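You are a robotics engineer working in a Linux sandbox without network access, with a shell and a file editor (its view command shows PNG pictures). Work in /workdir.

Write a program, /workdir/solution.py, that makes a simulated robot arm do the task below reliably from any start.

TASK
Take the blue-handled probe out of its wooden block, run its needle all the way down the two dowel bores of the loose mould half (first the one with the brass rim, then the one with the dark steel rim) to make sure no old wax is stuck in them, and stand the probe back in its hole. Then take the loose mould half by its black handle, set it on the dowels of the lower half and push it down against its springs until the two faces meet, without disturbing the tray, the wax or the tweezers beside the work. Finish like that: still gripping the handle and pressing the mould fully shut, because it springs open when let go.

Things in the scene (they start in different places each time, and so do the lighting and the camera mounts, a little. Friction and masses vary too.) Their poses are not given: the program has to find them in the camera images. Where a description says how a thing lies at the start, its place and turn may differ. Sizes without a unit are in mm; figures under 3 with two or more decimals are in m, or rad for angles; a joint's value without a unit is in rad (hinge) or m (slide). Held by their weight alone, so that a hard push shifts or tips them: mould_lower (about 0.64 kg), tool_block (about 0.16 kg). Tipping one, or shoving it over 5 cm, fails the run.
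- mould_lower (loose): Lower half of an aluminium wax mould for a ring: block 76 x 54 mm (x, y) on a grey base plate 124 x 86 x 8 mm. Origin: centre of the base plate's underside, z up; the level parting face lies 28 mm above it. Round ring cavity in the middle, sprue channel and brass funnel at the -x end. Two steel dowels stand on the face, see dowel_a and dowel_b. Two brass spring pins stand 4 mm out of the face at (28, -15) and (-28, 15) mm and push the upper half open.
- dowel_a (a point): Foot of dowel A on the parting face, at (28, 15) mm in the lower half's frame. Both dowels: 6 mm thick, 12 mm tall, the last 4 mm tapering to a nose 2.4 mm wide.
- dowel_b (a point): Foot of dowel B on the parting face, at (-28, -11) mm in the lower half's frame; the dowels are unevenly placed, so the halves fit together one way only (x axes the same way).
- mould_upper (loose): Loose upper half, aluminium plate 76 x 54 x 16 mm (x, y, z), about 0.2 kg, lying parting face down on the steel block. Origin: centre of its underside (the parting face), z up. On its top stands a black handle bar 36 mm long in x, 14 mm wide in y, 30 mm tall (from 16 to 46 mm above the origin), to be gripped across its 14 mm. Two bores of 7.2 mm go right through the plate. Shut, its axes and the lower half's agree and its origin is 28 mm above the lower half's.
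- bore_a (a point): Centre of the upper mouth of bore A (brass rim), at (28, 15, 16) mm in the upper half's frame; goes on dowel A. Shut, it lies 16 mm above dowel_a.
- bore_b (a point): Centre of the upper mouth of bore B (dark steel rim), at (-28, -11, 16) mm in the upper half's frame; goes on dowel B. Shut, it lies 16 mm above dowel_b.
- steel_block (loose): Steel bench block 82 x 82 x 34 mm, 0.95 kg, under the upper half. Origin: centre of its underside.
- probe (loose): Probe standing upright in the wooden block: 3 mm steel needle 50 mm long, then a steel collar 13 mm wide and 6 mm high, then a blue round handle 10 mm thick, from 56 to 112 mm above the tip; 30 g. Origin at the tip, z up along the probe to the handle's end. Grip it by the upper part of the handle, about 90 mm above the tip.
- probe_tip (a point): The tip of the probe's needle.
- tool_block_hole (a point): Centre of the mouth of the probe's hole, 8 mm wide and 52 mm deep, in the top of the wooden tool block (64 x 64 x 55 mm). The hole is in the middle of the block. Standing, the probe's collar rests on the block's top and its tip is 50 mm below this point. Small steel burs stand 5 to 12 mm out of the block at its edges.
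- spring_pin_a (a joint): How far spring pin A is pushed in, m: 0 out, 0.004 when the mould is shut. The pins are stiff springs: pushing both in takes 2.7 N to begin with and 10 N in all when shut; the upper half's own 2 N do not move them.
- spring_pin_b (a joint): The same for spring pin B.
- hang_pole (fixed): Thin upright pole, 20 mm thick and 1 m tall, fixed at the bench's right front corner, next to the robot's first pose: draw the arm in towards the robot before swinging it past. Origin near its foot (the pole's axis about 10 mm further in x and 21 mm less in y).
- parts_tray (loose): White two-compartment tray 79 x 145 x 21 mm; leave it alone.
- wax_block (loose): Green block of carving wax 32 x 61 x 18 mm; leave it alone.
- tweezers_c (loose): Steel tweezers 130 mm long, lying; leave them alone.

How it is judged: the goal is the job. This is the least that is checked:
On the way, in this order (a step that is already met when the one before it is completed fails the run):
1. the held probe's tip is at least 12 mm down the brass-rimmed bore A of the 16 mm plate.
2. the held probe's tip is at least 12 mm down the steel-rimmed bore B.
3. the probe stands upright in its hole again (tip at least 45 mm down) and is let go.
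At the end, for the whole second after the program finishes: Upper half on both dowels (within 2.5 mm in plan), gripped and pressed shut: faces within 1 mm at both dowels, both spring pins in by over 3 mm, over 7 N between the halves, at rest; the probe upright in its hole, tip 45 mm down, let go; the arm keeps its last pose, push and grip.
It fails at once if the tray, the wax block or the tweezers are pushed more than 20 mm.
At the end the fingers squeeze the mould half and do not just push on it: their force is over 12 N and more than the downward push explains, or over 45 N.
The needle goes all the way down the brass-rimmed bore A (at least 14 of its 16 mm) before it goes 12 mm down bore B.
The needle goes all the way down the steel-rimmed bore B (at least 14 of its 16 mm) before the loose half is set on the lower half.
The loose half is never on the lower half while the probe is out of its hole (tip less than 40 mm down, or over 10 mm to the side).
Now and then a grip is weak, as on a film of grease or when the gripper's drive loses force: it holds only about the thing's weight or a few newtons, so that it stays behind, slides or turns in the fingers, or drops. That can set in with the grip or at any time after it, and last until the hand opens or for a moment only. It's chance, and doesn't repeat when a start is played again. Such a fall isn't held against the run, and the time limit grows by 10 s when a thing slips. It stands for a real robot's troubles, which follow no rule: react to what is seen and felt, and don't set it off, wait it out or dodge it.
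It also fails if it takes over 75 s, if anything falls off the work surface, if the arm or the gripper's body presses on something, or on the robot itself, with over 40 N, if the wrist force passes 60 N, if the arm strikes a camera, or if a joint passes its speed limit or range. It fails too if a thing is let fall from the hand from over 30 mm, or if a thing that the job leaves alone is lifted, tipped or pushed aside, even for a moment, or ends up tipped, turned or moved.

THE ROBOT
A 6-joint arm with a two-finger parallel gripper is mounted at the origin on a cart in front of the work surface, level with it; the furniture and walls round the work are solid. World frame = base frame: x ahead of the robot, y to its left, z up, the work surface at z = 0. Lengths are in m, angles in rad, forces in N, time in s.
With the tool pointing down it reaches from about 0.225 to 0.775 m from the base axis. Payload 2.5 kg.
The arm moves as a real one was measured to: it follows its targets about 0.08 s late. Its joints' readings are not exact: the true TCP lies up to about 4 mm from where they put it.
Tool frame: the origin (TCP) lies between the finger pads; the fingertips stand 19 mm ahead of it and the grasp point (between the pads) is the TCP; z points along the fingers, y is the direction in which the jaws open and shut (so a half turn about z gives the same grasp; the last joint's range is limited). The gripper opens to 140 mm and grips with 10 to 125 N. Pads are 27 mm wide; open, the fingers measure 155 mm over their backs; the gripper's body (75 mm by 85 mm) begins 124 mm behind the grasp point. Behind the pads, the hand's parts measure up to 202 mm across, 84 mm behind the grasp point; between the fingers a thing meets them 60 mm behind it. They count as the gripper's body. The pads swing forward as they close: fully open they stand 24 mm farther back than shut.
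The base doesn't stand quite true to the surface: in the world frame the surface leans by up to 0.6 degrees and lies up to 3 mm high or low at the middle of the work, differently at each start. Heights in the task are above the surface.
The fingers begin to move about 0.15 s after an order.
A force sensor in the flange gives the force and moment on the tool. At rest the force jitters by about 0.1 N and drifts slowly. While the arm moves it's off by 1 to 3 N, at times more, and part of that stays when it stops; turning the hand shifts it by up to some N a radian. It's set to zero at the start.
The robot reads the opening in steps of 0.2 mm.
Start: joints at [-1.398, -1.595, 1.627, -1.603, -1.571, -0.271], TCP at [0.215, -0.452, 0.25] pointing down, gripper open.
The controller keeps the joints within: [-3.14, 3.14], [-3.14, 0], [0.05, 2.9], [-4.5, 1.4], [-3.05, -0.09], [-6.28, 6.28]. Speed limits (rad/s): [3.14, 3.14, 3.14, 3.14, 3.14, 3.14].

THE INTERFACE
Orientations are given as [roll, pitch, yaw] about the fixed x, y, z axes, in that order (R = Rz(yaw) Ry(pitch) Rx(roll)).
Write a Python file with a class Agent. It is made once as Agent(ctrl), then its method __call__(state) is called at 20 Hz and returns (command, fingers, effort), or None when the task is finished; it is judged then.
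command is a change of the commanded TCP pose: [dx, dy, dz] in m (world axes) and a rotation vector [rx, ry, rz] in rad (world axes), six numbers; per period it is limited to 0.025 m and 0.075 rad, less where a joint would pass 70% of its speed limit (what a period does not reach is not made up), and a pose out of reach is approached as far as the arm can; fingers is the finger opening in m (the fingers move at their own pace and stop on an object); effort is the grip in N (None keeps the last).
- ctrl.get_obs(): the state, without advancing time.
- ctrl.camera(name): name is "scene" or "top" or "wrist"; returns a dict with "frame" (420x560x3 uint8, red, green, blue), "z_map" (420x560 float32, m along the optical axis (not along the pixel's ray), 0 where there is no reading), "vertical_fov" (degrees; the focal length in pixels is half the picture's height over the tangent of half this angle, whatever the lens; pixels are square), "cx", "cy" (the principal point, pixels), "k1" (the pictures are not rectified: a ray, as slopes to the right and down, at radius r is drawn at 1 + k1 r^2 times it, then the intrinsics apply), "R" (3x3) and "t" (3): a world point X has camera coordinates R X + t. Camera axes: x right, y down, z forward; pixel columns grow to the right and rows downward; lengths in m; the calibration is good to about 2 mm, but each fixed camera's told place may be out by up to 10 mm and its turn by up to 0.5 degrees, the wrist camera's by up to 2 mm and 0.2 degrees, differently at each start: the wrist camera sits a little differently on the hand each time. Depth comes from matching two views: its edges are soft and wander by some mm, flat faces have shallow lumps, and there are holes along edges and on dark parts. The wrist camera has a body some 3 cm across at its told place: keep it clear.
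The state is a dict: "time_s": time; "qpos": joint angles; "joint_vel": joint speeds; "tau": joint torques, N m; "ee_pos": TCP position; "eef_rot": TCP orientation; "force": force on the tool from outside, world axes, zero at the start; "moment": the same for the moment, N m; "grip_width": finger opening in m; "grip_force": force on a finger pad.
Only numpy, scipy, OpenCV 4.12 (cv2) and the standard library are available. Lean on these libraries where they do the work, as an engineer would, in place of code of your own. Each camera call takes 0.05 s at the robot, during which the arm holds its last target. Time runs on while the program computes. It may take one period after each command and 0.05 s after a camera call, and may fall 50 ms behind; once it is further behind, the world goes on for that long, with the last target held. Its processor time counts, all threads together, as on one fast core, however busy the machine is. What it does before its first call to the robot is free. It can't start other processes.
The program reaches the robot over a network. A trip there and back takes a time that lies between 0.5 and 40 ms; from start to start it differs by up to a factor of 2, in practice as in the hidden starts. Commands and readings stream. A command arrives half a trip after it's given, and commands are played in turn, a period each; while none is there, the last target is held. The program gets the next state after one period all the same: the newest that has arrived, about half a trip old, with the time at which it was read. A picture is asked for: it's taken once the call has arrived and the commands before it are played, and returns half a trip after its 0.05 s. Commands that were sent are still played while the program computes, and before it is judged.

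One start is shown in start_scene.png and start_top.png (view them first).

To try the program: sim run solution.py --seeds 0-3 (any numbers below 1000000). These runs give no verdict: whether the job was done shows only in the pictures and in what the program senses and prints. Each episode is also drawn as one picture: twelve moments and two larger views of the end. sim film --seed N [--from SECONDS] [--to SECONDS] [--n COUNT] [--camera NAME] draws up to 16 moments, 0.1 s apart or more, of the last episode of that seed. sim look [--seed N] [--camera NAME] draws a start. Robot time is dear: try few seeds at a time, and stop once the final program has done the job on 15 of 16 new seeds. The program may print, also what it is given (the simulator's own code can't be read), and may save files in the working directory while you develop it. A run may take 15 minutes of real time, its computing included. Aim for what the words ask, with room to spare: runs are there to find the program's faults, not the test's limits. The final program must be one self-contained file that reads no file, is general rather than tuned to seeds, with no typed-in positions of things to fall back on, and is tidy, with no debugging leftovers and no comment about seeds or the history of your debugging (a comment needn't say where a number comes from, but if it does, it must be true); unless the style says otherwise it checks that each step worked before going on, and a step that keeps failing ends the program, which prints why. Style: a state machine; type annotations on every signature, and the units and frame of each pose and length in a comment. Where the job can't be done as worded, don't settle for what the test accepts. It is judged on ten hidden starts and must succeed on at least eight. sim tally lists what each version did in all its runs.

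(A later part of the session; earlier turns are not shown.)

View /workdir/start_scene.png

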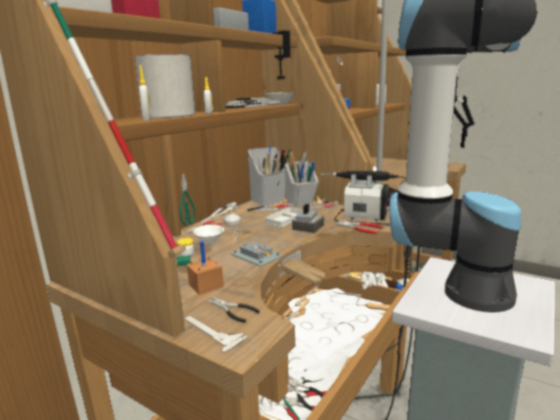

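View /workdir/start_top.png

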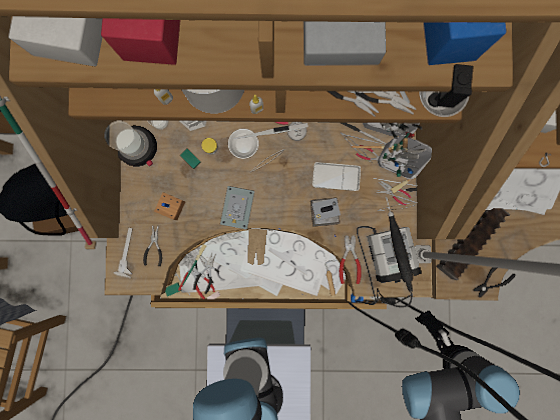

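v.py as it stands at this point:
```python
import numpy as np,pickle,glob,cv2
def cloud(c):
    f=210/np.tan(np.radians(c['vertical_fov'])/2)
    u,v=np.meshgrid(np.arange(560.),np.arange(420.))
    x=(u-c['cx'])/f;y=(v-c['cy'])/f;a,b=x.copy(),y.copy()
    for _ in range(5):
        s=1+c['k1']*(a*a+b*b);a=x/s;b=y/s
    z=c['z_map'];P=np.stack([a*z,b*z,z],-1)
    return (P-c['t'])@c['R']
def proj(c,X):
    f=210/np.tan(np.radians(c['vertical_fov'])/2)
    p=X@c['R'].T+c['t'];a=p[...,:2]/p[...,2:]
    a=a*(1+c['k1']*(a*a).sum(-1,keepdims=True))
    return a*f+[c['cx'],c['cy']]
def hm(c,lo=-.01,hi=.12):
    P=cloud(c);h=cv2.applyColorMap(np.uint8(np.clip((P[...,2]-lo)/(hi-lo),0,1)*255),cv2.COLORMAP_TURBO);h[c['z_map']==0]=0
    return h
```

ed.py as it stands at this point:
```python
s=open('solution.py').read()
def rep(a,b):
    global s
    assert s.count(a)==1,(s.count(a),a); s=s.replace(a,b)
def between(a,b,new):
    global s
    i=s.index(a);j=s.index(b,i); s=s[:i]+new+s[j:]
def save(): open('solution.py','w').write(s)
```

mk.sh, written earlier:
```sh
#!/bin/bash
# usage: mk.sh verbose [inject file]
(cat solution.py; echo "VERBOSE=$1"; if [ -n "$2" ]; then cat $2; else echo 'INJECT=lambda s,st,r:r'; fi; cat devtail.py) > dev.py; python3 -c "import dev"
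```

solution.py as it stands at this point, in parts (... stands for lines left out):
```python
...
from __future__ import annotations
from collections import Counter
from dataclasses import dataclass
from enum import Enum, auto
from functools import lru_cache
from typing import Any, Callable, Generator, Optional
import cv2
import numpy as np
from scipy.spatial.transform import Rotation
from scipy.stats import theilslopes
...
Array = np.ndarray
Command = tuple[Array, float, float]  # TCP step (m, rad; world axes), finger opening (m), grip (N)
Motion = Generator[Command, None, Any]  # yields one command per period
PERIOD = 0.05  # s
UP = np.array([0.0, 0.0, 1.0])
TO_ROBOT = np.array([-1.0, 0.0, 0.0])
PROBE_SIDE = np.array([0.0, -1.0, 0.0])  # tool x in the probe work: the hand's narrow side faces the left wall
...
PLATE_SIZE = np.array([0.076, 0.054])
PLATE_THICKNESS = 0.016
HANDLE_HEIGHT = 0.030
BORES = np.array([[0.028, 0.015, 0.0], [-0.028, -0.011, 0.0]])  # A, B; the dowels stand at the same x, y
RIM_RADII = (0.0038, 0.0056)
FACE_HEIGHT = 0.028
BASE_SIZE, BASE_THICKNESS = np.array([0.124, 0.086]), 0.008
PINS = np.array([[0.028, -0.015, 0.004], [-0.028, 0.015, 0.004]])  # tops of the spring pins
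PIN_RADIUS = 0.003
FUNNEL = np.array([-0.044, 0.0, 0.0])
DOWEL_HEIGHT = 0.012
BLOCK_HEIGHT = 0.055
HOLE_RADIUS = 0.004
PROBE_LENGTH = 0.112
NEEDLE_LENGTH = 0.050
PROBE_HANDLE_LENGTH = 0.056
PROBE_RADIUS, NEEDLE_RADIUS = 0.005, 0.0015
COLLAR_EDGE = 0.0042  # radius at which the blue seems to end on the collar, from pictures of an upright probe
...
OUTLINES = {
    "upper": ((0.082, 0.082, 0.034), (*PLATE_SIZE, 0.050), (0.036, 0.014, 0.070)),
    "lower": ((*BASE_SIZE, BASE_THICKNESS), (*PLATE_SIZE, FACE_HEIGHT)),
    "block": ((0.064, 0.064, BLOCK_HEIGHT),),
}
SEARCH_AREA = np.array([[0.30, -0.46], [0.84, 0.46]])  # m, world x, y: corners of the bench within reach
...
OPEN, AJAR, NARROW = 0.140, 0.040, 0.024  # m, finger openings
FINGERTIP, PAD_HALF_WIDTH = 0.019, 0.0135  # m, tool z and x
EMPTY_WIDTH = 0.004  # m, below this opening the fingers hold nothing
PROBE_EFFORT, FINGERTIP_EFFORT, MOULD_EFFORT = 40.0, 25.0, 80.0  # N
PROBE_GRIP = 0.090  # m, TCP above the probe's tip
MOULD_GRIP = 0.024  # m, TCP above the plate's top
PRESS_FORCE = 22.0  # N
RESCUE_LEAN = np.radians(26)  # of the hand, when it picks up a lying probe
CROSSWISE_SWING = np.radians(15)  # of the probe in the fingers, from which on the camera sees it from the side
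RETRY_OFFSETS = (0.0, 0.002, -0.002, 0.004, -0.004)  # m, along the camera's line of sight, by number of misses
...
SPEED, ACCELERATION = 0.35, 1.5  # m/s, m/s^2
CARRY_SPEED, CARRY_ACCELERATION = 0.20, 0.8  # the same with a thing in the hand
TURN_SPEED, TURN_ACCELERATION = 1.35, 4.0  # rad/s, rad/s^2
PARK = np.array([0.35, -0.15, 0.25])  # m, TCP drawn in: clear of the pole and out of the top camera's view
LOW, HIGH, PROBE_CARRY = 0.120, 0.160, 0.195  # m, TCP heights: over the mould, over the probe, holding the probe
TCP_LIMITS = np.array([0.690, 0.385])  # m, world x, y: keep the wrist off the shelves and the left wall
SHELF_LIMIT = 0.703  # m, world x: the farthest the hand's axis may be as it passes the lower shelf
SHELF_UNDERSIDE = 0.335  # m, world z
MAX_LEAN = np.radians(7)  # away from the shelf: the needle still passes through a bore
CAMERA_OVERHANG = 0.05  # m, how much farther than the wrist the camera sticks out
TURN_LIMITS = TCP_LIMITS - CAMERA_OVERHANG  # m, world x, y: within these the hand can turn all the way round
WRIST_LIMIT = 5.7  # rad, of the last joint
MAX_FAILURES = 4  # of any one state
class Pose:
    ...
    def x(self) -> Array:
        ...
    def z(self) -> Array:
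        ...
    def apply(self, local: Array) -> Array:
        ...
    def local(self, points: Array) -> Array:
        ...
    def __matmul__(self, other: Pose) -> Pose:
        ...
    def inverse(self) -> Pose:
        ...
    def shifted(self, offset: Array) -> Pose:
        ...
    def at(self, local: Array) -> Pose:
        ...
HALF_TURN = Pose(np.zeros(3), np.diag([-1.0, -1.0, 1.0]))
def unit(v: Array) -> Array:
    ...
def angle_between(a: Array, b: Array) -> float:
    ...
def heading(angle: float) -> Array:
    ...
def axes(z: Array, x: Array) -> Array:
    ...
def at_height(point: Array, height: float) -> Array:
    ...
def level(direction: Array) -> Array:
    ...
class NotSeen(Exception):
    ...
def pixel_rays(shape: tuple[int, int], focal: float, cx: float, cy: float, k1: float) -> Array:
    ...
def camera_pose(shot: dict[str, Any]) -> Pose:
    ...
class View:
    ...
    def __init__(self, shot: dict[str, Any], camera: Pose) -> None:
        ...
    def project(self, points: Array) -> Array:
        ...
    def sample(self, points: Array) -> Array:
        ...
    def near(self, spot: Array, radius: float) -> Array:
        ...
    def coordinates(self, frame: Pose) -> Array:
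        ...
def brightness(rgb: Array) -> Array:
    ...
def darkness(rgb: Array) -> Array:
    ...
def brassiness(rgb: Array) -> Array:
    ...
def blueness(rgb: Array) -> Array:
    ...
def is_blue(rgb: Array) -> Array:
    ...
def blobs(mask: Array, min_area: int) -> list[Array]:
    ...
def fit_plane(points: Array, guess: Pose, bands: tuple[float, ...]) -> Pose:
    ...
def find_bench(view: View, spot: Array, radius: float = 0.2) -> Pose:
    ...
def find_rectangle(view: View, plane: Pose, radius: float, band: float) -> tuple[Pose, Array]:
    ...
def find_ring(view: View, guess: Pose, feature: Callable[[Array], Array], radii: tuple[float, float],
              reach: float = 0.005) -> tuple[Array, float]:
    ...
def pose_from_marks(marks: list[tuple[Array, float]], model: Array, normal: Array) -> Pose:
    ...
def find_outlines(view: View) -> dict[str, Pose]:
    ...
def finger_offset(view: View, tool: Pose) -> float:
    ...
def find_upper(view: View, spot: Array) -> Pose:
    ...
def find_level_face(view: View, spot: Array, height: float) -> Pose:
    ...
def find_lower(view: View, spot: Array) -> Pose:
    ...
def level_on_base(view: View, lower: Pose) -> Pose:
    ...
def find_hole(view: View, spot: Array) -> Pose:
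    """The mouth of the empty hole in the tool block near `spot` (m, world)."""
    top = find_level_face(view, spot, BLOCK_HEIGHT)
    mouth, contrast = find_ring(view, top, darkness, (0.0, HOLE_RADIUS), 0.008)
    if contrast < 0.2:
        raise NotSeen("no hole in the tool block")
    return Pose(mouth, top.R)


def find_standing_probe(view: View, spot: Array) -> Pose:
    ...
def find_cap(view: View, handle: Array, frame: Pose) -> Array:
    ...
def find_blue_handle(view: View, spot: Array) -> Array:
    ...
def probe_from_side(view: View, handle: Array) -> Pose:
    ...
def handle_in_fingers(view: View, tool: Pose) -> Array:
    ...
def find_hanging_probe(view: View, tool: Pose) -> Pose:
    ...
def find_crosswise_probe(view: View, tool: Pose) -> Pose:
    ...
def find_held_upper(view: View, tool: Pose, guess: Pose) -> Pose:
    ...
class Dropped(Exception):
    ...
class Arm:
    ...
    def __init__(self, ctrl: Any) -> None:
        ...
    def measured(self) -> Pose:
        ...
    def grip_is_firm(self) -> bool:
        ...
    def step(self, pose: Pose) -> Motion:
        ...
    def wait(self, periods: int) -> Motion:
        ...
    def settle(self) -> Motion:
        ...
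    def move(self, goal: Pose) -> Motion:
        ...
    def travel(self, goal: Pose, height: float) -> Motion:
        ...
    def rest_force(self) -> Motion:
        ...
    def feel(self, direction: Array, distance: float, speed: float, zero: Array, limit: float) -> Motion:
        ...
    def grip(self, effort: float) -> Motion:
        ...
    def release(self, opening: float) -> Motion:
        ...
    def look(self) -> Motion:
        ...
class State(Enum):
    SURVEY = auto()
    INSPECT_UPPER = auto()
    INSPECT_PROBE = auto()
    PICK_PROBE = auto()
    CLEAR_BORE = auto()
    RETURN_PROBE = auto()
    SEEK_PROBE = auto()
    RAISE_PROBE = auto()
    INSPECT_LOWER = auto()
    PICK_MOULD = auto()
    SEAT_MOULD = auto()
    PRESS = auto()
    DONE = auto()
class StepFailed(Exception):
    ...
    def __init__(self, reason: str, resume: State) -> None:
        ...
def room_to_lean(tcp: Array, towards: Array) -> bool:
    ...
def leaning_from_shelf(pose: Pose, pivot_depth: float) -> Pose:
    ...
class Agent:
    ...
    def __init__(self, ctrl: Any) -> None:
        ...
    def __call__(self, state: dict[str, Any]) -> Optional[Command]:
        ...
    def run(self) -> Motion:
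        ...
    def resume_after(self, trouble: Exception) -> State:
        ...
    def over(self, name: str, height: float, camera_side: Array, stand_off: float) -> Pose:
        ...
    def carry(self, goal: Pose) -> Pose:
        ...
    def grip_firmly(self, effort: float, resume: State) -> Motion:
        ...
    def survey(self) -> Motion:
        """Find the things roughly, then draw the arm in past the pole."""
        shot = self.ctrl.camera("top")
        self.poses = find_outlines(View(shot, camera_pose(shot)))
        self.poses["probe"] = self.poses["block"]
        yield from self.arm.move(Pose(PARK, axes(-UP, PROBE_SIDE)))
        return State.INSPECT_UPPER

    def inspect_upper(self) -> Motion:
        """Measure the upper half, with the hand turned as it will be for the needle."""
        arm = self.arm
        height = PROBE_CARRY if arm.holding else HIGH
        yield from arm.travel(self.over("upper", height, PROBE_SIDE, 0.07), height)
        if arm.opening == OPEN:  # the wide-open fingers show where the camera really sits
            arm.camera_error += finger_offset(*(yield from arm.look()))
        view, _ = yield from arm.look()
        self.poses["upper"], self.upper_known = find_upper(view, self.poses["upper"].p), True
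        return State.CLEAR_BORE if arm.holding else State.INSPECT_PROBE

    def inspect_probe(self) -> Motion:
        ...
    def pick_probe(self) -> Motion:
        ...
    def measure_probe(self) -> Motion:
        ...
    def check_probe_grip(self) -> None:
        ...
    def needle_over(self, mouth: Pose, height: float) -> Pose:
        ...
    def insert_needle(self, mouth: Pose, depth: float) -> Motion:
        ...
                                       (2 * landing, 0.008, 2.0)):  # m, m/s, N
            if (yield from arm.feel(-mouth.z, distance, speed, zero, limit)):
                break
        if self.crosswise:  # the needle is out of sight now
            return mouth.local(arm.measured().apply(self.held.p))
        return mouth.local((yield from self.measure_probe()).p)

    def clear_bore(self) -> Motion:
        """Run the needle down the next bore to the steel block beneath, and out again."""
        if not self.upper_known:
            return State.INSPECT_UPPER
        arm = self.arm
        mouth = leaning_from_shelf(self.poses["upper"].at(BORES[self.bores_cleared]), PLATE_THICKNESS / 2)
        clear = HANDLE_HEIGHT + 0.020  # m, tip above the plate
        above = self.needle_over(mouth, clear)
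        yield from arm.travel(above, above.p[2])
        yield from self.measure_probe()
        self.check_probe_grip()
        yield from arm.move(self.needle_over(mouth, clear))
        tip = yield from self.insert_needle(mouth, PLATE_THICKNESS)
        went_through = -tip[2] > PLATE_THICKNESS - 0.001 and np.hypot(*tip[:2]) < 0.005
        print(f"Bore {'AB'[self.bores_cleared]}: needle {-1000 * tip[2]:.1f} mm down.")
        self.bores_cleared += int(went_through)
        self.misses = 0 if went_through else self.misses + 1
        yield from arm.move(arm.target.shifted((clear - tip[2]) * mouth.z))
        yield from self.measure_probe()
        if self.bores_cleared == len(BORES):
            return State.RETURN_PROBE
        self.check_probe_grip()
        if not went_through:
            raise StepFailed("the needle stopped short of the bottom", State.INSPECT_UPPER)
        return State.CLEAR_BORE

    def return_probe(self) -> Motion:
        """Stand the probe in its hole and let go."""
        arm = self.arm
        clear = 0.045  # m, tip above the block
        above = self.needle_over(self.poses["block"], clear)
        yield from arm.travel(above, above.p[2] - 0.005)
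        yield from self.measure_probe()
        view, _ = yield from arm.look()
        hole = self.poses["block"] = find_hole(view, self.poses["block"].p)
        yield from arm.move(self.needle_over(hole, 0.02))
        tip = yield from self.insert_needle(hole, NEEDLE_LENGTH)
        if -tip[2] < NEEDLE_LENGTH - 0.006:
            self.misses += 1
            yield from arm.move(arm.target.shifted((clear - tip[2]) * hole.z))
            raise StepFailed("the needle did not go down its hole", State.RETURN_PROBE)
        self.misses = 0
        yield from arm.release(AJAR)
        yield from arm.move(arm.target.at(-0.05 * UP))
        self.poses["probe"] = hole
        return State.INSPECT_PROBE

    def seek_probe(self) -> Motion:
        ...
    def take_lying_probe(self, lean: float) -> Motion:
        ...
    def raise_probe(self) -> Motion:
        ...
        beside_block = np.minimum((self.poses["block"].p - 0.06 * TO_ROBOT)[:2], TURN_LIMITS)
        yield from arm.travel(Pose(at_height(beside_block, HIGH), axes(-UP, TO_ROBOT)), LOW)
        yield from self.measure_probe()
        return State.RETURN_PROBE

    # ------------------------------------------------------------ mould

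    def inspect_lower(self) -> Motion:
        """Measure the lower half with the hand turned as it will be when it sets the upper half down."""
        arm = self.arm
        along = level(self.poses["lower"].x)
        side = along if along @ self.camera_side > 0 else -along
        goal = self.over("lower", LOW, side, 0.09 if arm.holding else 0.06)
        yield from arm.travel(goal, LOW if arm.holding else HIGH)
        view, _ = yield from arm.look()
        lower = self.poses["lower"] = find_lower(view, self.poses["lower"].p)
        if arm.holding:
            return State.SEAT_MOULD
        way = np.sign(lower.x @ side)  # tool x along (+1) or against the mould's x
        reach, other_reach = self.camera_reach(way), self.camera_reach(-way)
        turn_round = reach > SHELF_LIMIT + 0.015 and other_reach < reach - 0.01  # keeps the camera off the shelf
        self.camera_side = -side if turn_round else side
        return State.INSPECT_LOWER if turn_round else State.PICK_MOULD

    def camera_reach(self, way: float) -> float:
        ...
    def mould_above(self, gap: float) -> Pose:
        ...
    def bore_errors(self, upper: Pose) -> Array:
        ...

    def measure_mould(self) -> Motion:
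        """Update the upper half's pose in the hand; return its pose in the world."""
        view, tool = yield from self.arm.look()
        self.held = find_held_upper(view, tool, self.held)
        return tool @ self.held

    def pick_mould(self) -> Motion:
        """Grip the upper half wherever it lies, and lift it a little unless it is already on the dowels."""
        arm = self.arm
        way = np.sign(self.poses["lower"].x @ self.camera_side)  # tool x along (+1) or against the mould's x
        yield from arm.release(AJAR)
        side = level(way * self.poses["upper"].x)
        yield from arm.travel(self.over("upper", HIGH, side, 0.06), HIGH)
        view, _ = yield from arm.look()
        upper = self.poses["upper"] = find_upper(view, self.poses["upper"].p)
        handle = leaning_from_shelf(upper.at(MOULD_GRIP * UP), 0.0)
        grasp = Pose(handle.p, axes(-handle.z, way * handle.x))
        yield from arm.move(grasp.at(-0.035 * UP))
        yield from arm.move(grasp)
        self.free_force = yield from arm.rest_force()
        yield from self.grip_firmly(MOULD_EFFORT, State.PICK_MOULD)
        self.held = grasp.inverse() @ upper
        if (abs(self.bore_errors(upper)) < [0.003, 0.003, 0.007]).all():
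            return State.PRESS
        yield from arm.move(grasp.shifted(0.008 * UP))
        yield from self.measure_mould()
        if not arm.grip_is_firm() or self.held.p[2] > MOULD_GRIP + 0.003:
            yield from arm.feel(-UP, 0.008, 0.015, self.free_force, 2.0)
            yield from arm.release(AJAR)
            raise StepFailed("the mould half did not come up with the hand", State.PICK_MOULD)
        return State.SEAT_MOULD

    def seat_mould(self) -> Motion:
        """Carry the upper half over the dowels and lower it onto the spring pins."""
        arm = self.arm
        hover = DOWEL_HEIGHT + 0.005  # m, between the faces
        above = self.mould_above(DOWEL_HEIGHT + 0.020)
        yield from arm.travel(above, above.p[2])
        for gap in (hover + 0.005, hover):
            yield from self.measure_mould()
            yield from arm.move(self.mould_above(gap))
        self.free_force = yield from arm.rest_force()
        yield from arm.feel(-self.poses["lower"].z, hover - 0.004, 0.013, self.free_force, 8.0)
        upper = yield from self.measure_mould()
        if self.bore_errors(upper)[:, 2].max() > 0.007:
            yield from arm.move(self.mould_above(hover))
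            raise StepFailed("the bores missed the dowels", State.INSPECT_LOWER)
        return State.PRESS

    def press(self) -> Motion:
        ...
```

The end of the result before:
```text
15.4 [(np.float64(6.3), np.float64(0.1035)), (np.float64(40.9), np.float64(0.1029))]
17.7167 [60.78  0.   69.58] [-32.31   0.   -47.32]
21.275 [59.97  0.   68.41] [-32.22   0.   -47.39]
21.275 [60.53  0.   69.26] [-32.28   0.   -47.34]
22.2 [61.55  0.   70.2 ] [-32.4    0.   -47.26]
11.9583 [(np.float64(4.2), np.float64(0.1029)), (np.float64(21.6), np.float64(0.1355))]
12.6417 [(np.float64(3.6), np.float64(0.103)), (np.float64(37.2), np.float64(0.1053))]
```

```bash
cd /workdir; awk 'length>120' solution.py; sim run solution.py --seeds 200-207
```

```text
seed 200: ran (42.54 s, 0.06 s of it while the program computed)
  peaks (forces smoothed over 0.04 s; joint_speed as a share of its limit): {'wrist_N': 19.31, 'joint_speed': 0.46}
  printed:
    Bore A: needle 17.5 mm down.
    Bore B: needle 16.8 mm down.
    31.1 s, PICK_MOULD: the mould half did not come up with the hand
    Pressing with 20.8 N, gap 0.2 mm, grip 81 N.
    41.2 s: bores cleared, probe back, mould pressed shut.
seed 201: ran (40.53 s, 0.1 s of it while the program computed)
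  peaks (forces smoothed over 0.04 s; joint_speed as a share of its limit): {'wrist_N': 19.48, 'joint_speed': 0.52}
  printed:
    Bore A: needle 16.7 mm down.
    Bore B: needle 16.6 mm down.
    Pressing with 20.9 N, gap 0.2 mm, grip 81 N.
    39.2 s: bores cleared, probe back, mould pressed shut.
seed 202: ran (38.55 s)
  peaks (forces smoothed over 0.04 s; joint_speed as a share of its limit): {'wrist_N': 19.06, 'joint_speed': 0.55}
  printed:
    Bore A: needle 16.7 mm down.
    Bore B: needle 17.0 mm down.
    Pressing with 20.9 N, gap 0.1 mm, grip 81 N.
    37.2 s: bores cleared, probe back, mould pressed shut.
seed 203: ran (36.42 s, 0.11 s of it while the program computed)
  peaks (forces smoothed over 0.04 s; joint_speed as a share of its limit): {'wrist_N': 20.02, 'joint_speed': 0.42}
  printed:
    Bore A: needle 16.7 mm down.
    Bore B: needle 17.1 mm down.
    Pressing with 21.1 N, gap 0.1 mm, grip 81 N.
    35.0 s: bores cleared, probe back, mould pressed shut.
seed 204: ran (46.72 s)
  peaks (forces smoothed over 0.04 s; joint_speed as a share of its limit): {'wrist_N': 19.41, 'joint_speed': 0.42}
  printed:
    6.1 s, PICK_PROBE: the grip on the probe has weakened
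    Bore A: needle 17.3 mm down.
    Bore B: needle 17.2 mm down.
    Pressing with 21.2 N, gap 0.1 mm, grip 87 N.
    45.4 s: bores cleared, probe back, mould pressed shut.
seed 205: ran (38.19 s)
  peaks (forces smoothed over 0.04 s; joint_speed as a share of its limit): {'wrist_N': 19.63, 'joint_speed': 0.55}
  printed:
    Bore A: needle 16.9 mm down.
    Bore B: needle 17.0 mm down.
    Pressing with 20.9 N, gap 0.1 mm, grip 81 N.
    36.8 s: bores cleared, probe back, mould pressed shut.
seed 206: ran (35.57 s)
  peaks (forces smoothed over 0.04 s; joint_speed as a share of its limit): {'wrist_N': 19.68, 'joint_speed': 0.58}
  printed:
    Bore A: needle 17.1 mm down.
    Bore B: needle 17.2 mm down.
    Pressing with 21.2 N, gap 0.1 mm, grip 81 N.
    34.2 s: bores cleared, probe back, mould pressed shut.
seed 207: ran (37.36 s)
  peaks (forces smoothed over 0.04 s; joint_speed as a share of its limit): {'wrist_N': 18.55, 'joint_speed': 0.42}
  printed:
    Bore A: needle 16.8 mm down.
    Bore B: needle 16.6 mm down.
    Pressing with 20.8 N, gap 0.2 mm, grip 81 N.
    36.0 s: bores cleared, probe back, mould pressed shut.
seed 200 drawn, picture: /workdir/pics/film_71_200.png
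seed 201 drawn, picture: /workdir/pics/film_71_201.png
seed 202 drawn, picture: /workdir/pics/film_71_202.png
seed 203 drawn, picture: /workdir/pics/film_71_203.png
seed 204 drawn, picture: /workdir/pics/film_71_204.png
seed 205 drawn, picture: /workdir/pics/film_71_205.png
seed 206 drawn, picture: /workdir/pics/film_71_206.png
seed 207 drawn, picture: /workdir/pics/film_71_207.png
8 run
```

```bash
cd /workdir; sim run solution.py --seeds 208-215 | grep -v drawn; python3 - <<'E'
import cv2,glob,numpy as np
ims=[]
for s in range(200,216):
    im=cv2.imread(glob.glob('pics/film_*_%d.png'%s)[0]);t=im[675:,600:][110:300,110:480];w=im[675:,:600][130:320,235:385]
    x=np.hstack([t,w]);cv2.putText(x,str(s),(5,180),0,.6,(0,0,255),2);ims.append(x)
cv2.imwrite('a.png',np.vstack([np.hstack(ims[i:i+4]) for i in range(0,16,4)]))
E
```

View /workdir/a.png

```text
seed 208: ran (36.26 s, 0.14 s of it while the program computed)
  peaks (forces smoothed over 0.04 s; joint_speed as a share of its limit): {'wrist_N': 19.1, 'joint_speed': 0.42}
  printed:
    Bore A: needle 17.3 mm down.
    Bore B: needle 17.4 mm down.
    Pressing with 20.8 N, gap 0.1 mm, grip 82 N.
    34.9 s: bores cleared, probe back, mould pressed shut.
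seed 209: ran (36.35 s, 0.07 s of it while the program computed)
  peaks (forces smoothed over 0.04 s; joint_speed as a share of its limit): {'wrist_N': 19.04, 'joint_speed': 0.42}
  printed:
    Bore A: needle 17.3 mm down.
    Bore B: needle 17.3 mm down.
    Pressing with 21.1 N, gap 0.0 mm, grip 82 N.
    35.0 s: bores cleared, probe back, mould pressed shut.
seed 210: ran (35.83 s, 0.23 s of it while the program computed)
  peaks (forces smoothed over 0.04 s; joint_speed as a share of its limit): {'wrist_N': 19.72, 'joint_speed': 0.42}
  printed:
    Bore A: needle 17.1 mm down.
    Bore B: needle 17.5 mm down.
    Weak grip (38 N of 80 N): letting go.
    Pressing with 21.0 N, gap -0.1 mm, grip 87 N.
    34.5 s: bores cleared, probe back, mould pressed shut.
seed 211: ran (21.59 s, 0.16 s of it while the program computed)
  peaks (forces smoothed over 0.04 s; joint_speed as a share of its limit): {'wrist_N': 5.13, 'joint_speed': 0.42}
  printed:
    Bore A: needle 16.2 mm down.
    Bore B: needle 17.0 mm down.
    18.7 s, RETURN_PROBE: no hole in the tool block
    19.1 s, RETURN_PROBE: no hole in the tool block
    19.4 s, RETURN_PROBE: no hole in the tool block
    19.8 s, RETURN_PROBE: no hole in the tool block
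    20.2 s, RETURN_PROBE: no hole in the tool block
    Giving up: RETURN_PROBE keeps failing.
seed 212: ran (46.1 s)
  peaks (forces smoothed over 0.04 s; joint_speed as a share of its limit): {'wrist_N': 19.34, 'joint_speed': 0.5}
  printed:
    6.0 s, PICK_PROBE: the grip on the probe has weakened
    Bore A: needle 17.1 mm down.
    Bore B: needle 16.8 mm down.
    Pressing with 21.1 N, gap -0.1 mm, grip 87 N.
    44.7 s: bores cleared, probe back, mould pressed shut.
seed 213: ran (34.53 s)
  peaks (forces smoothed over 0.04 s; joint_speed as a share of its limit): {'wrist_N': 18.96, 'joint_speed': 0.42}
  printed:
    Bore A: needle 17.2 mm down.
    Bore B: needle 17.9 mm down.
    Pressing with 21.2 N, gap -0.1 mm, grip 81 N.
    33.2 s: bores cleared, probe back, mould pressed shut.
seed 214: ran (37.85 s, 0.12 s of it while the program computed)
  peaks (forces smoothed over 0.04 s; joint_speed as a share of its limit): {'wrist_N': 19.65, 'joint_speed': 0.42}
  printed:
    Bore A: needle 16.6 mm down.
    Bore B: needle 17.0 mm down.
    Pressing with 21.0 N, gap 0.1 mm, grip 82 N.
    36.5 s: bores cleared, probe back, mould pressed shut.
seed 215: ran (41.48 s, 0.08 s of it while the program computed)
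  peaks (forces smoothed over 0.04 s; joint_speed as a share of its limit): {'wrist_N': 20.98, 'joint_speed': 0.42}
  printed:
    Bore A: needle 16.5 mm down.
    Bore B: needle 17.0 mm down.
    Pressing with 6.6 N, gap 1.7 mm, grip 38 N.
    35.5 s, PRESS: the mould is not held firmly shut
    Pressing with 21.3 N, gap 0.1 mm, grip 82 N.
    40.1 s: bores cleared, probe back, mould pressed shut.
8 run
```

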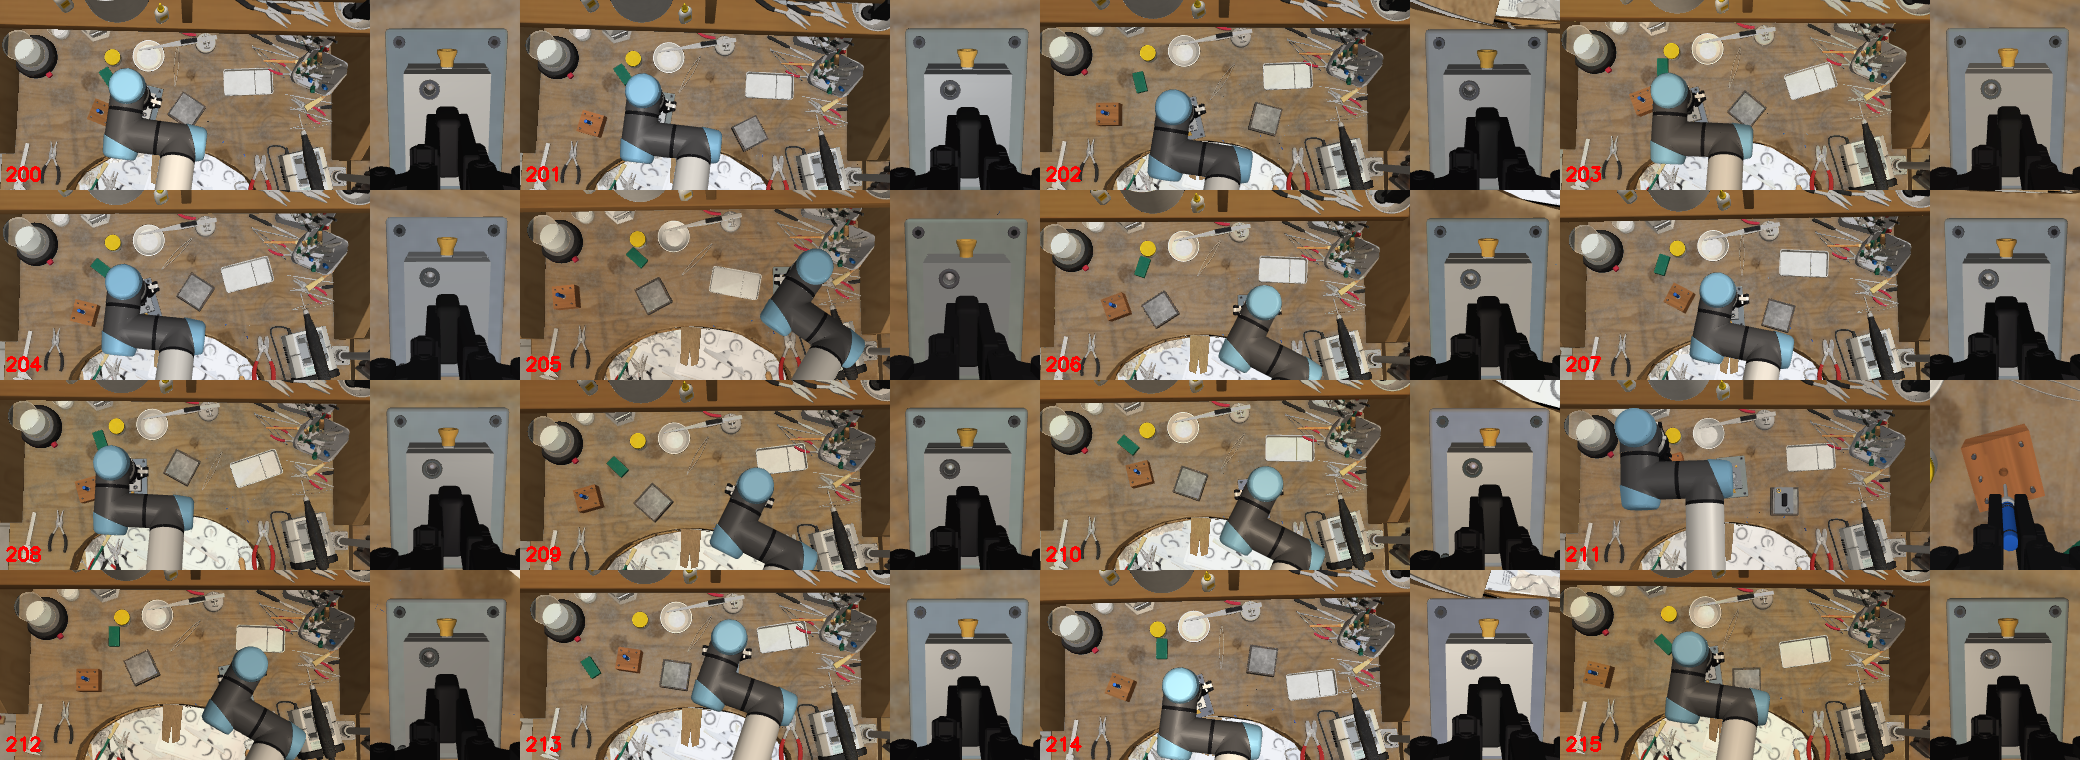

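```bash
cd /workdir; sed -i 's/survey(View/find_outlines(View/' t6.py; ./mk.sh 0; sim run dev.py --seeds 211,205 | grep -E "seed|d/run|s: |Giv"; cat > t8.py <<'E'
import solution as S
from solution import *
from v import hm
import pickle,glob,os
np.set_printoptions(precision=2,suppress=True,linewidth=190)
fr=S.find_ring;rec=[]
def g(v,guess,feat,radii,reach=.005):
    r=fr(v,guess,feat,radii,reach);rec.append((r[1],guess.local(r[0])[:2]*1e3));return r
S.find_ring=g;ims=[]
for f in sorted(glob.glob('d/run*'),key=os.path.getmtime):
    D=pickle.load(open(f,'rb'));c=[s[3] for s in D['shots'] if s[2]=='top'][0];P=find_outlines(View(c,camera_pose(c)));out=[];seen=set()
    for t,tag,n,c in D['shots'][2:]:
        if tag in seen: continue
        T=camera_pose(c)@Pose(*D['mount']).inverse();v=View(c,camera_pose(c).shifted(-D['err']*T.R[:,1]));rec.clear()
        try:
            if tag in('inspect_upper','pick_mould'): seen.add(tag);find_upper(v,P['upper'].p);out.append('U %.2f/%.2f %.2f'%(min(rec[0][0],rec[1][0]),rec[2][0],rec[3][0]))
            if tag=='inspect_lower': seen.add(tag);find_lower(v,P['lower'].p);out.append('L %.2f %.2f'%(rec[0][0],rec[1][0]))
            if tag=='seat_mould': seen.add(tag);find_held_upper(v,T,Pose(UP*.024,axes(-UP,TO_ROBOT if '78_' not in f else -TO_ROBOT)));out.append('H %.2f'%rec[0][0])
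            if tag=='clear_bore':
                seen.add(tag);h=handle_in_fingers(v,T);H=T@find_hanging_probe(v,T)
                out.append('red %d/%d tipx %.1f'%(np.median(v.sample(h)[:,0]),v.sample(H.apply(np.c_[np.linspace(.004,.007,9),np.zeros(9),np.full(9,.056)]))[:,0].max(),T.local(H.p)[0]*1e3))
            if tag=='return_probe':
                seen.add(tag);ims.append(cv2.resize(np.vstack([c['frame'][160:250,250:330,::-1],hm(c,.03,.07)[160:250,250:330]]),None,fx=2.5,fy=2.5));find_hole(v,P['block'].p);out.append('hole %.2f %s'%rec[0])
        except NotSeen as e: out.append('!! %s %s'%(e,rec))
    print(f[6:10],' | '.join(out))
ims=(ims+[ims[0]*0]*9)[:(len(ims)+9)//10*10]
cv2.imwrite('a.png',np.vstack([np.hstack(ims[i:i+10]) for i in range(0,len(ims),10)]))
E
python3 t8.py
```

View /workdir/a.png

```text
seed 211: ran (21.38 s)
    Giving up: RETURN_PROBE keeps failing.
    d/run_-18_28841.pkl
seed 205: ran (38.21 s, 0.07 s of it while the program computed)
    36.9 s: bores cleared, probe back, mould pressed shut.
    d/run_-278_28884.pkl
seed 205 drawn, picture: /workdir/pics/film_81_205.png
seed 211 drawn, picture: /workdir/pics/film_81_211.png
64_2 U 0.02/0.46 0.47 | red 16/188 tipx -0.9 | hole 0.60 [-0.7   0.34] | L 0.70 0.74 | U 0.02/0.47 0.53 | H 0.42
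-122 U 0.00/0.49 0.48 | red 17/177 tipx -0.9 | hole 0.60 [-0.5   0.46] | L 0.71 0.77 | U 0.00/0.45 0.35 | H 0.36
82_2 U 0.01/0.39 0.30 | red 31/157 tipx -0.9 | hole 0.44 [-0.52 -0.12] | L 0.54 0.55 | U 0.01/0.38 0.30 | H 0.31
-100 U 0.01/0.43 0.45 | red 34/172 tipx -0.6 | hole 0.51 [-1.2  0.1] | L 0.65 0.68 | U 0.01/0.43 0.45 | H 0.43
-131 U 0.01/0.45 0.60 | red 16/158 tipx -0.8 | hole 0.56 [-0.52 -0.68] | L 0.68 0.73 | U 0.02/0.44 0.60 | H 0.54
53_2 U 0.00/0.47 0.57 | red 16/161 tipx -0.5 | hole 0.56 [0.7  0.34] | L 0.71 0.76 | U 0.00/0.46 0.60 | H 0.54
-205 U 0.01/0.47 0.56 | red 16/186 tipx -0.6 | hole 0.55 [-0.5   0.54] | L 0.71 0.75 | U 0.01/0.44 0.53 | H 0.55
-122 U 0.00/0.39 0.44 | hole 0.34 [2.88 2.28] | red 47/176 tipx -0.4 | L 0.58 0.63 | U 0.00/0.41 0.43 | H 0.47
-134 U 0.02/0.45 0.34
89_2 U 0.01/0.33 0.59 | hole 0.48 [3.76 1.73] | red 17/194 tipx -0.5 | L 0.57 0.60
77_2 U 0.02/0.42 0.35 | hole 0.22 [-4.13 -2.38] | red 18/162 tipx -1.0 | L 0.70 0.73 | U 0.02/0.46 0.37 | H 0.32
90_2 !! no bench in view []
-152 U 0.02/0.36 0.33 | red 37/151 tipx -0.7 | hole 0.37 [-0.74 -0.5 ] | L 0.61 0.62 | U 0.02/0.37 0.34 | H 0.28
-80_ U 0.01/0.45 0.51 | red 16/185 tipx -0.8 | hole 0.53 [-0.92  0.72] | L 0.73 0.77 | U 0.01/0.50 0.56 | H 0.55
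90_2 U 0.01/0.33 0.60 | red 16/192 tipx -0.8 | hole 0.52 [-0.9   0.26] | L 0.58 0.61 | U 0.02/0.38 0.55 | H 0.50
-211 U 0.00/0.37 0.51 | red 43/186 tipx -0.8 | hole 0.39 [-0.53  0.25] | L 0.64 0.68 | U 0.00/0.39 0.52 | H 0.50
-162 U 0.00/0.37 0.38 | red 43/163 tipx -0.5 | hole 0.42 [-0.92  0.12] | L 0.62 0.65 | U 0.01/0.39 0.40 | H 0.40
78_2 U 0.01/0.43 0.40 | hole 0.44 [-0.44  1.04] | red 38/199 tipx -0.6 | L 0.65 0.69 | U 0.01/0.46 0.36 | H 0.47
14_2 U 0.01/0.38 0.45 | red 19/181 tipx -1.1 | hole 0.37 [-1.52  0.72]
-134 U 0.02/0.46 0.44 | red 17/178 tipx -0.9 | hole 0.36 [-3.5  2.4] | L 0.74 0.72 | U 0.02/0.48 0.41 | H 0.33
-134 U 0.00/0.46 0.49 | red 17/176 tipx -0.9 | hole 0.52 [-1.1  -0.46] | L 0.57 0.69 | U 0.00/0.47 0.42 | H 0.40
-18_ U 0.03/0.42 0.25 | red 38/180 tipx -1.2 | !! no hole in the tool block [(0.1832045614719391, array([-1.4 ,  0.76]))]
-278 U 0.01/0.50 0.34 | red 21/194 tipx -1.0 | hole 0.44 [-0.86  0.7 ] | L 0.78 0.84 | U 0.02/0.49 0.34 | !! the held mould half's rim is hidden [(0.004058194346725941, array([ 1.6, -0. ]))]
```

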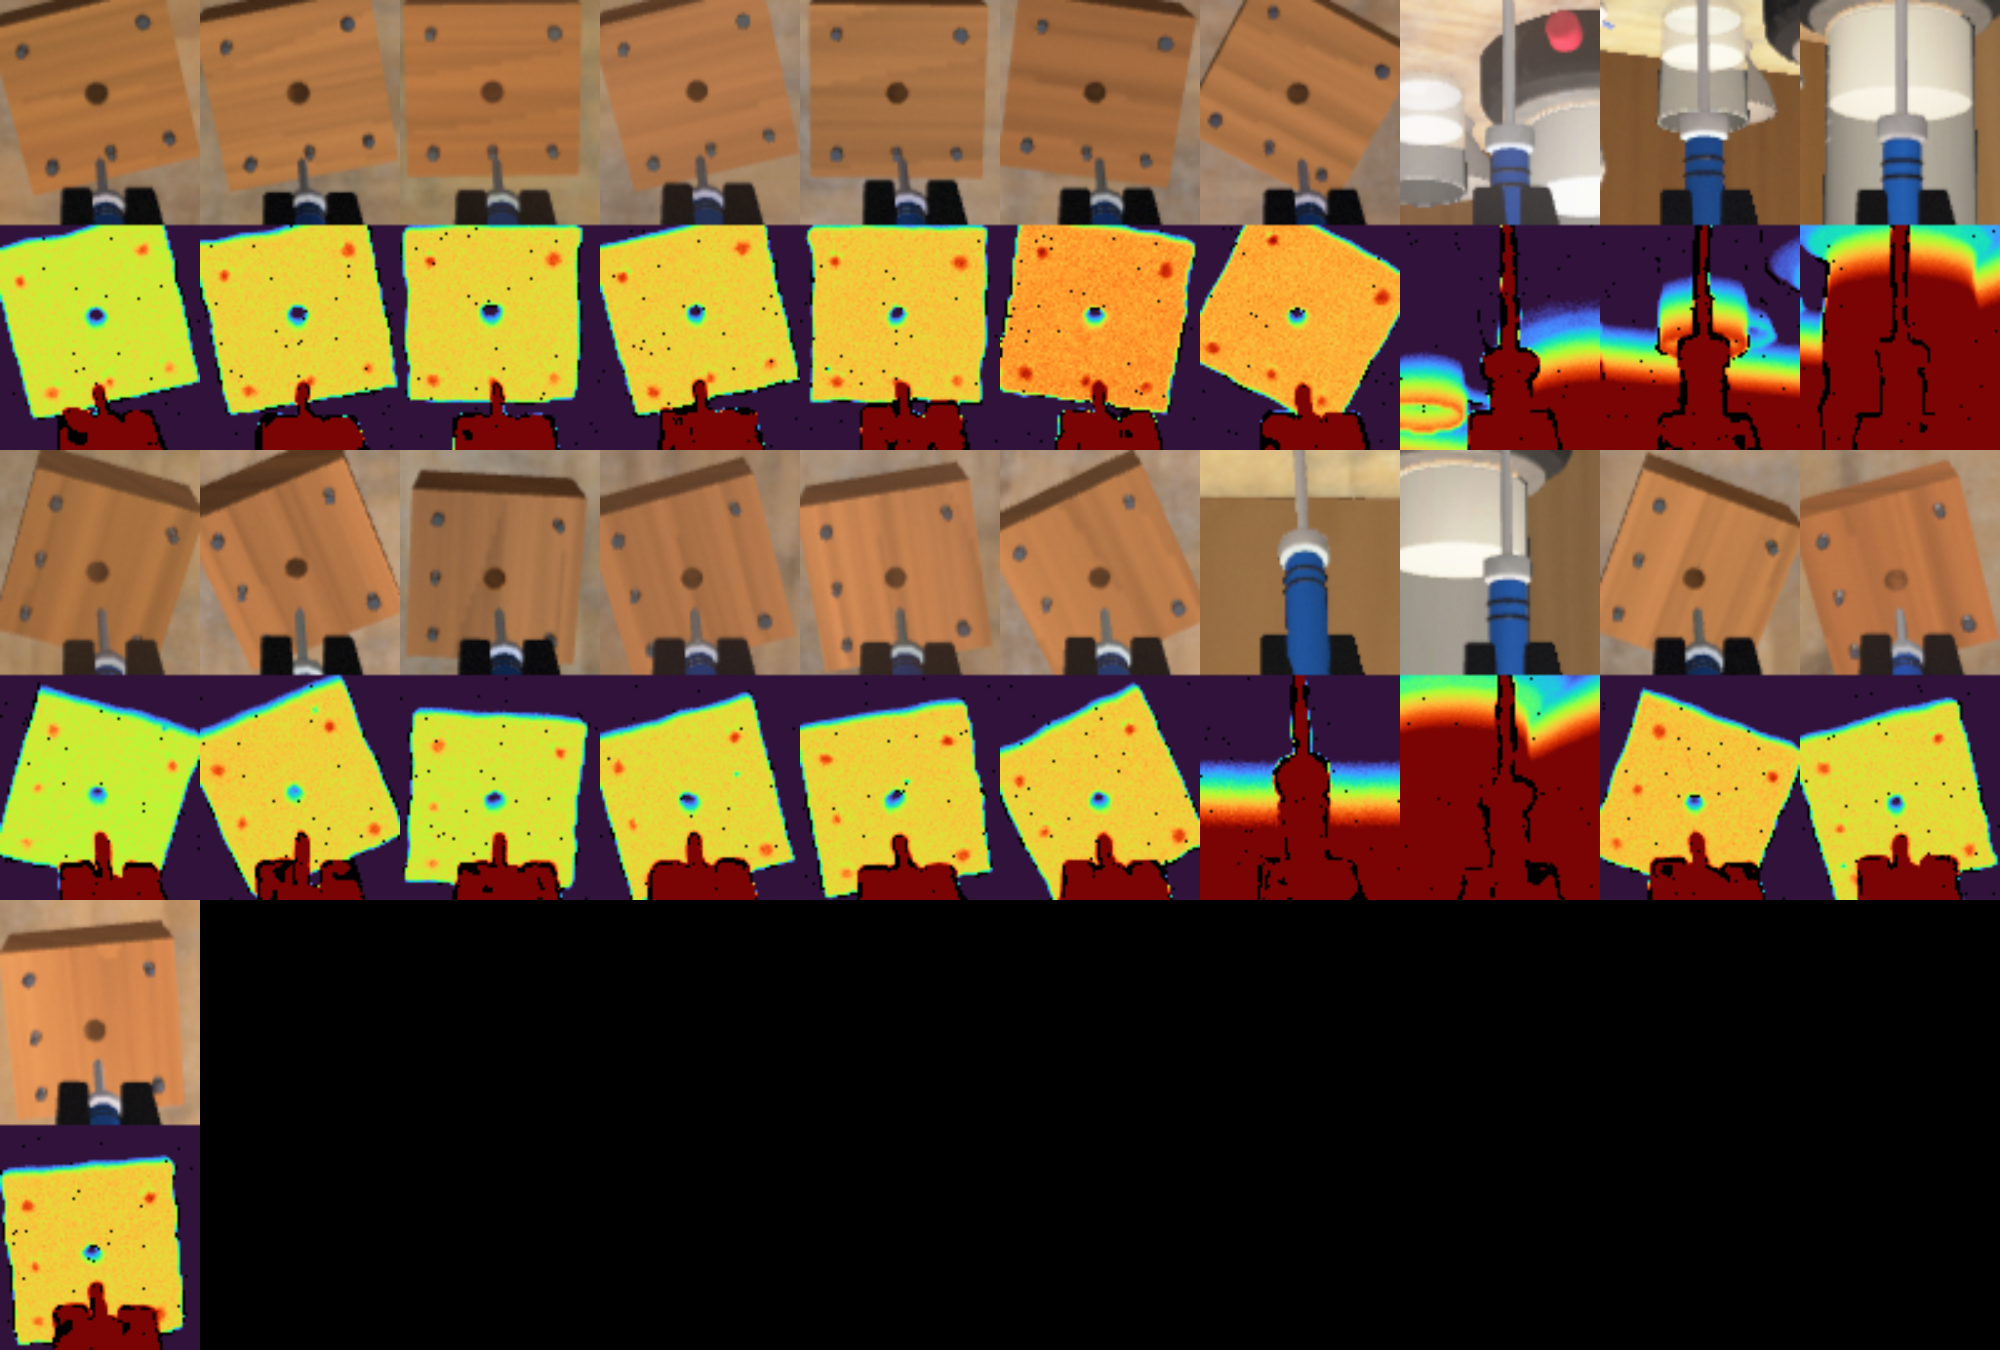

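```bash
cd /workdir; python3 - <<'E'
from ed import *
rep('''    if contrast < 0.2:
        raise NotSeen("no hole in the tool block")
    return Pose(mouth, top.R)
''','''    return Pose(mouth, top.R) if contrast > 0.1 else top  # side light can hide the hole; it is in the middle
''')
rep('''        yield from arm.travel(above, above.p[2])
        for gap''','''        way = np.linspace(arm.target.p, above.p, 20)  # m
        past_probe = np.linalg.norm((way - self.poses["block"].p)[:, :2], axis=1).min() < 0.09
        yield from arm.travel(above, above.p[2] + (0.075 if past_probe else 0.0))
        for gap''')
save()
E
python3 - <<'E'
from solution import *
import pickle,glob,os
o=[]
for f in sorted(glob.glob('d/run*'),key=os.path.getmtime):
    if '27323' in f: continue
    D=pickle.load(open(f,'rb'));c=[s[3] for s in D['shots'] if s[2]=='top'][0];P=find_outlines(View(c,camera_pose(c)))
    c=D['shots'][2][3];v=View(c,camera_pose(c));U=find_upper(v,P['upper'].p);l=brightness(v.rgb);m=np.median(l[v.near(U.p,.12)])
    o.append((round(float(np.median(l[v.valid&(abs(v.coordinates(U)-[0,0,.03])<[.014,.004,.003]).all(-1)])/m),2),round(float(np.median(l[v.valid&(abs(v.coordinates(U))<[.03,.02,.002]).all(-1)])/m),2)))
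print('handle, plate brightness / median:',o)
E
sim run solution.py --seeds 211,300-307 | grep -v drawn
```

```text
handle, plate brightness / median: [(0.58, 1.56), (0.34, 1.27), (0.48, 1.32), (0.51, 1.6), (0.56, 1.77), (0.57, 1.89), (0.47, 1.65), (0.62, 1.59), (0.29, 1.27), (0.56, 1.79), (0.39, 1.49), (0.55, 1.31), (0.51, 1.89), (0.56, 1.78), (0.75, 1.89), (0.56, 1.48), (0.61, 1.6), (0.43, 1.6), (0.4, 1.45), (0.45, 1.56), (0.4, 1.28), (0.26, 1.2)]
seed 211: ran (36.19 s)
  peaks (forces smoothed over 0.04 s; joint_speed as a share of its limit): {'wrist_N': 18.89, 'joint_speed': 0.42}
  printed:
    Bore A: needle 16.2 mm down.
    Bore B: needle 17.0 mm down.
    Pressing with 21.0 N, gap 0.2 mm, grip 81 N.
    34.8 s: bores cleared, probe back, mould pressed shut.
seed 300: ran (36.63 s, 0.17 s of it while the program computed)
  peaks (forces smoothed over 0.04 s; joint_speed as a share of its limit): {'wrist_N': 19.22, 'joint_speed': 0.42}
  printed:
    Bore A: needle 16.6 mm down.
    Bore B: needle 17.2 mm down.
    Pressing with 21.2 N, gap 0.2 mm, grip 81 N.
    35.3 s: bores cleared, probe back, mould pressed shut.
seed 301: ran (14.02 s, 0.13 s of it while the program computed)
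  peaks (forces smoothed over 0.04 s; joint_speed as a share of its limit): {'wrist_N': 2.19, 'joint_speed': 0.42}
  printed:
    3.9 s, INSPECT_PROBE: the probe does not stand in its block
    4.7 s, SEEK_PROBE: the probe is not in view
    6.4 s, INSPECT_PROBE: the probe does not stand in its block
    8.5 s, INSPECT_PROBE: the probe does not stand in its block
    10.6 s, INSPECT_PROBE: the probe does not stand in its block
    12.7 s, INSPECT_PROBE: the probe does not stand in its block
    Giving up: INSPECT_PROBE keeps failing.
seed 302: ran (5.87 s, 0.09 s of it while the program computed)
  peaks (forces smoothed over 0.04 s; joint_speed as a share of its limit): {'wrist_N': 2.14, 'joint_speed': 0.42}
  printed:
    3.0 s, INSPECT_UPPER: the face under the handle is not the mould plate
    3.2 s, INSPECT_UPPER: no flat face at the expected height
    3.7 s, INSPECT_UPPER: the face under the handle is not the mould plate
    4.2 s, INSPECT_UPPER: no flat face at the expected height
    4.5 s, INSPECT_UPPER: the face under the handle is not the mould plate
    Giving up: INSPECT_UPPER keeps failing.
seed 303: ran (46.8 s, 0.09 s of it while the program computed)
  peaks (forces smoothed over 0.04 s; joint_speed as a share of its limit): {'wrist_N': 21.17, 'joint_speed': 0.42}
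  printed:
    Bore A: needle 16.6 mm down.
    Bore B: needle 17.4 mm down.
    Weak grip (40 N of 80 N): letting go.
    32.9 s, PICK_MOULD: the mould half did not come up with the hand
    Pressing with 3.0 N, gap 3.5 mm, grip 13 N.
    41.0 s, PRESS: the mould is not held firmly shut
    Pressing with 21.4 N, gap 0.2 mm, grip 82 N.
    45.4 s: bores cleared, probe back, mould pressed shut.
seed 304: ran (36.88 s, 0.13 s of it while the program computed)
  peaks (forces smoothed over 0.04 s; joint_speed as a share of its limit): {'wrist_N': 19.53, 'joint_speed': 0.42}
  printed:
    Bore A: needle 17.0 mm down.
    Bore B: needle 17.2 mm down.
    Weak grip (34 N of 80 N): letting go.
    Pressing with 20.9 N, gap 0.1 mm, grip 81 N.
    35.5 s: bores cleared, probe back, mould pressed shut.
seed 305: ran (36.55 s)
  peaks (forces smoothed over 0.04 s; joint_speed as a share of its limit): {'wrist_N': 19.04, 'joint_speed': 0.42}
  printed:
    Bore A: needle 16.9 mm down.
    Bore B: needle 17.2 mm down.
    Pressing with 20.8 N, gap 0.0 mm, grip 81 N.
    35.2 s: bores cleared, probe back, mould pressed shut.
seed 306: ran (40.28 s, 0.11 s of it while the program computed)
  peaks (forces smoothed over 0.04 s; joint_speed as a share of its limit): {'wrist_N': 18.57, 'joint_speed': 0.44}
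  printed:
    Bore A: needle 17.4 mm down.
    Bore B: needle 17.0 mm down.
    Pressing with 20.9 N, gap 0.0 mm, grip 81 N.
    38.9 s: bores cleared, probe back, mould pressed shut.
seed 307: ran (35.67 s)
  peaks (forces smoothed over 0.04 s; joint_speed as a share of its limit): {'wrist_N': 19.45, 'joint_speed': 0.56}
  printed:
    Bore A: needle 16.6 mm down.
    Bore B: needle 17.1 mm down.
    Pressing with 21.3 N, gap 0.2 mm, grip 81 N.
    34.3 s: bores cleared, probe back, mould pressed shut.
9 run
```

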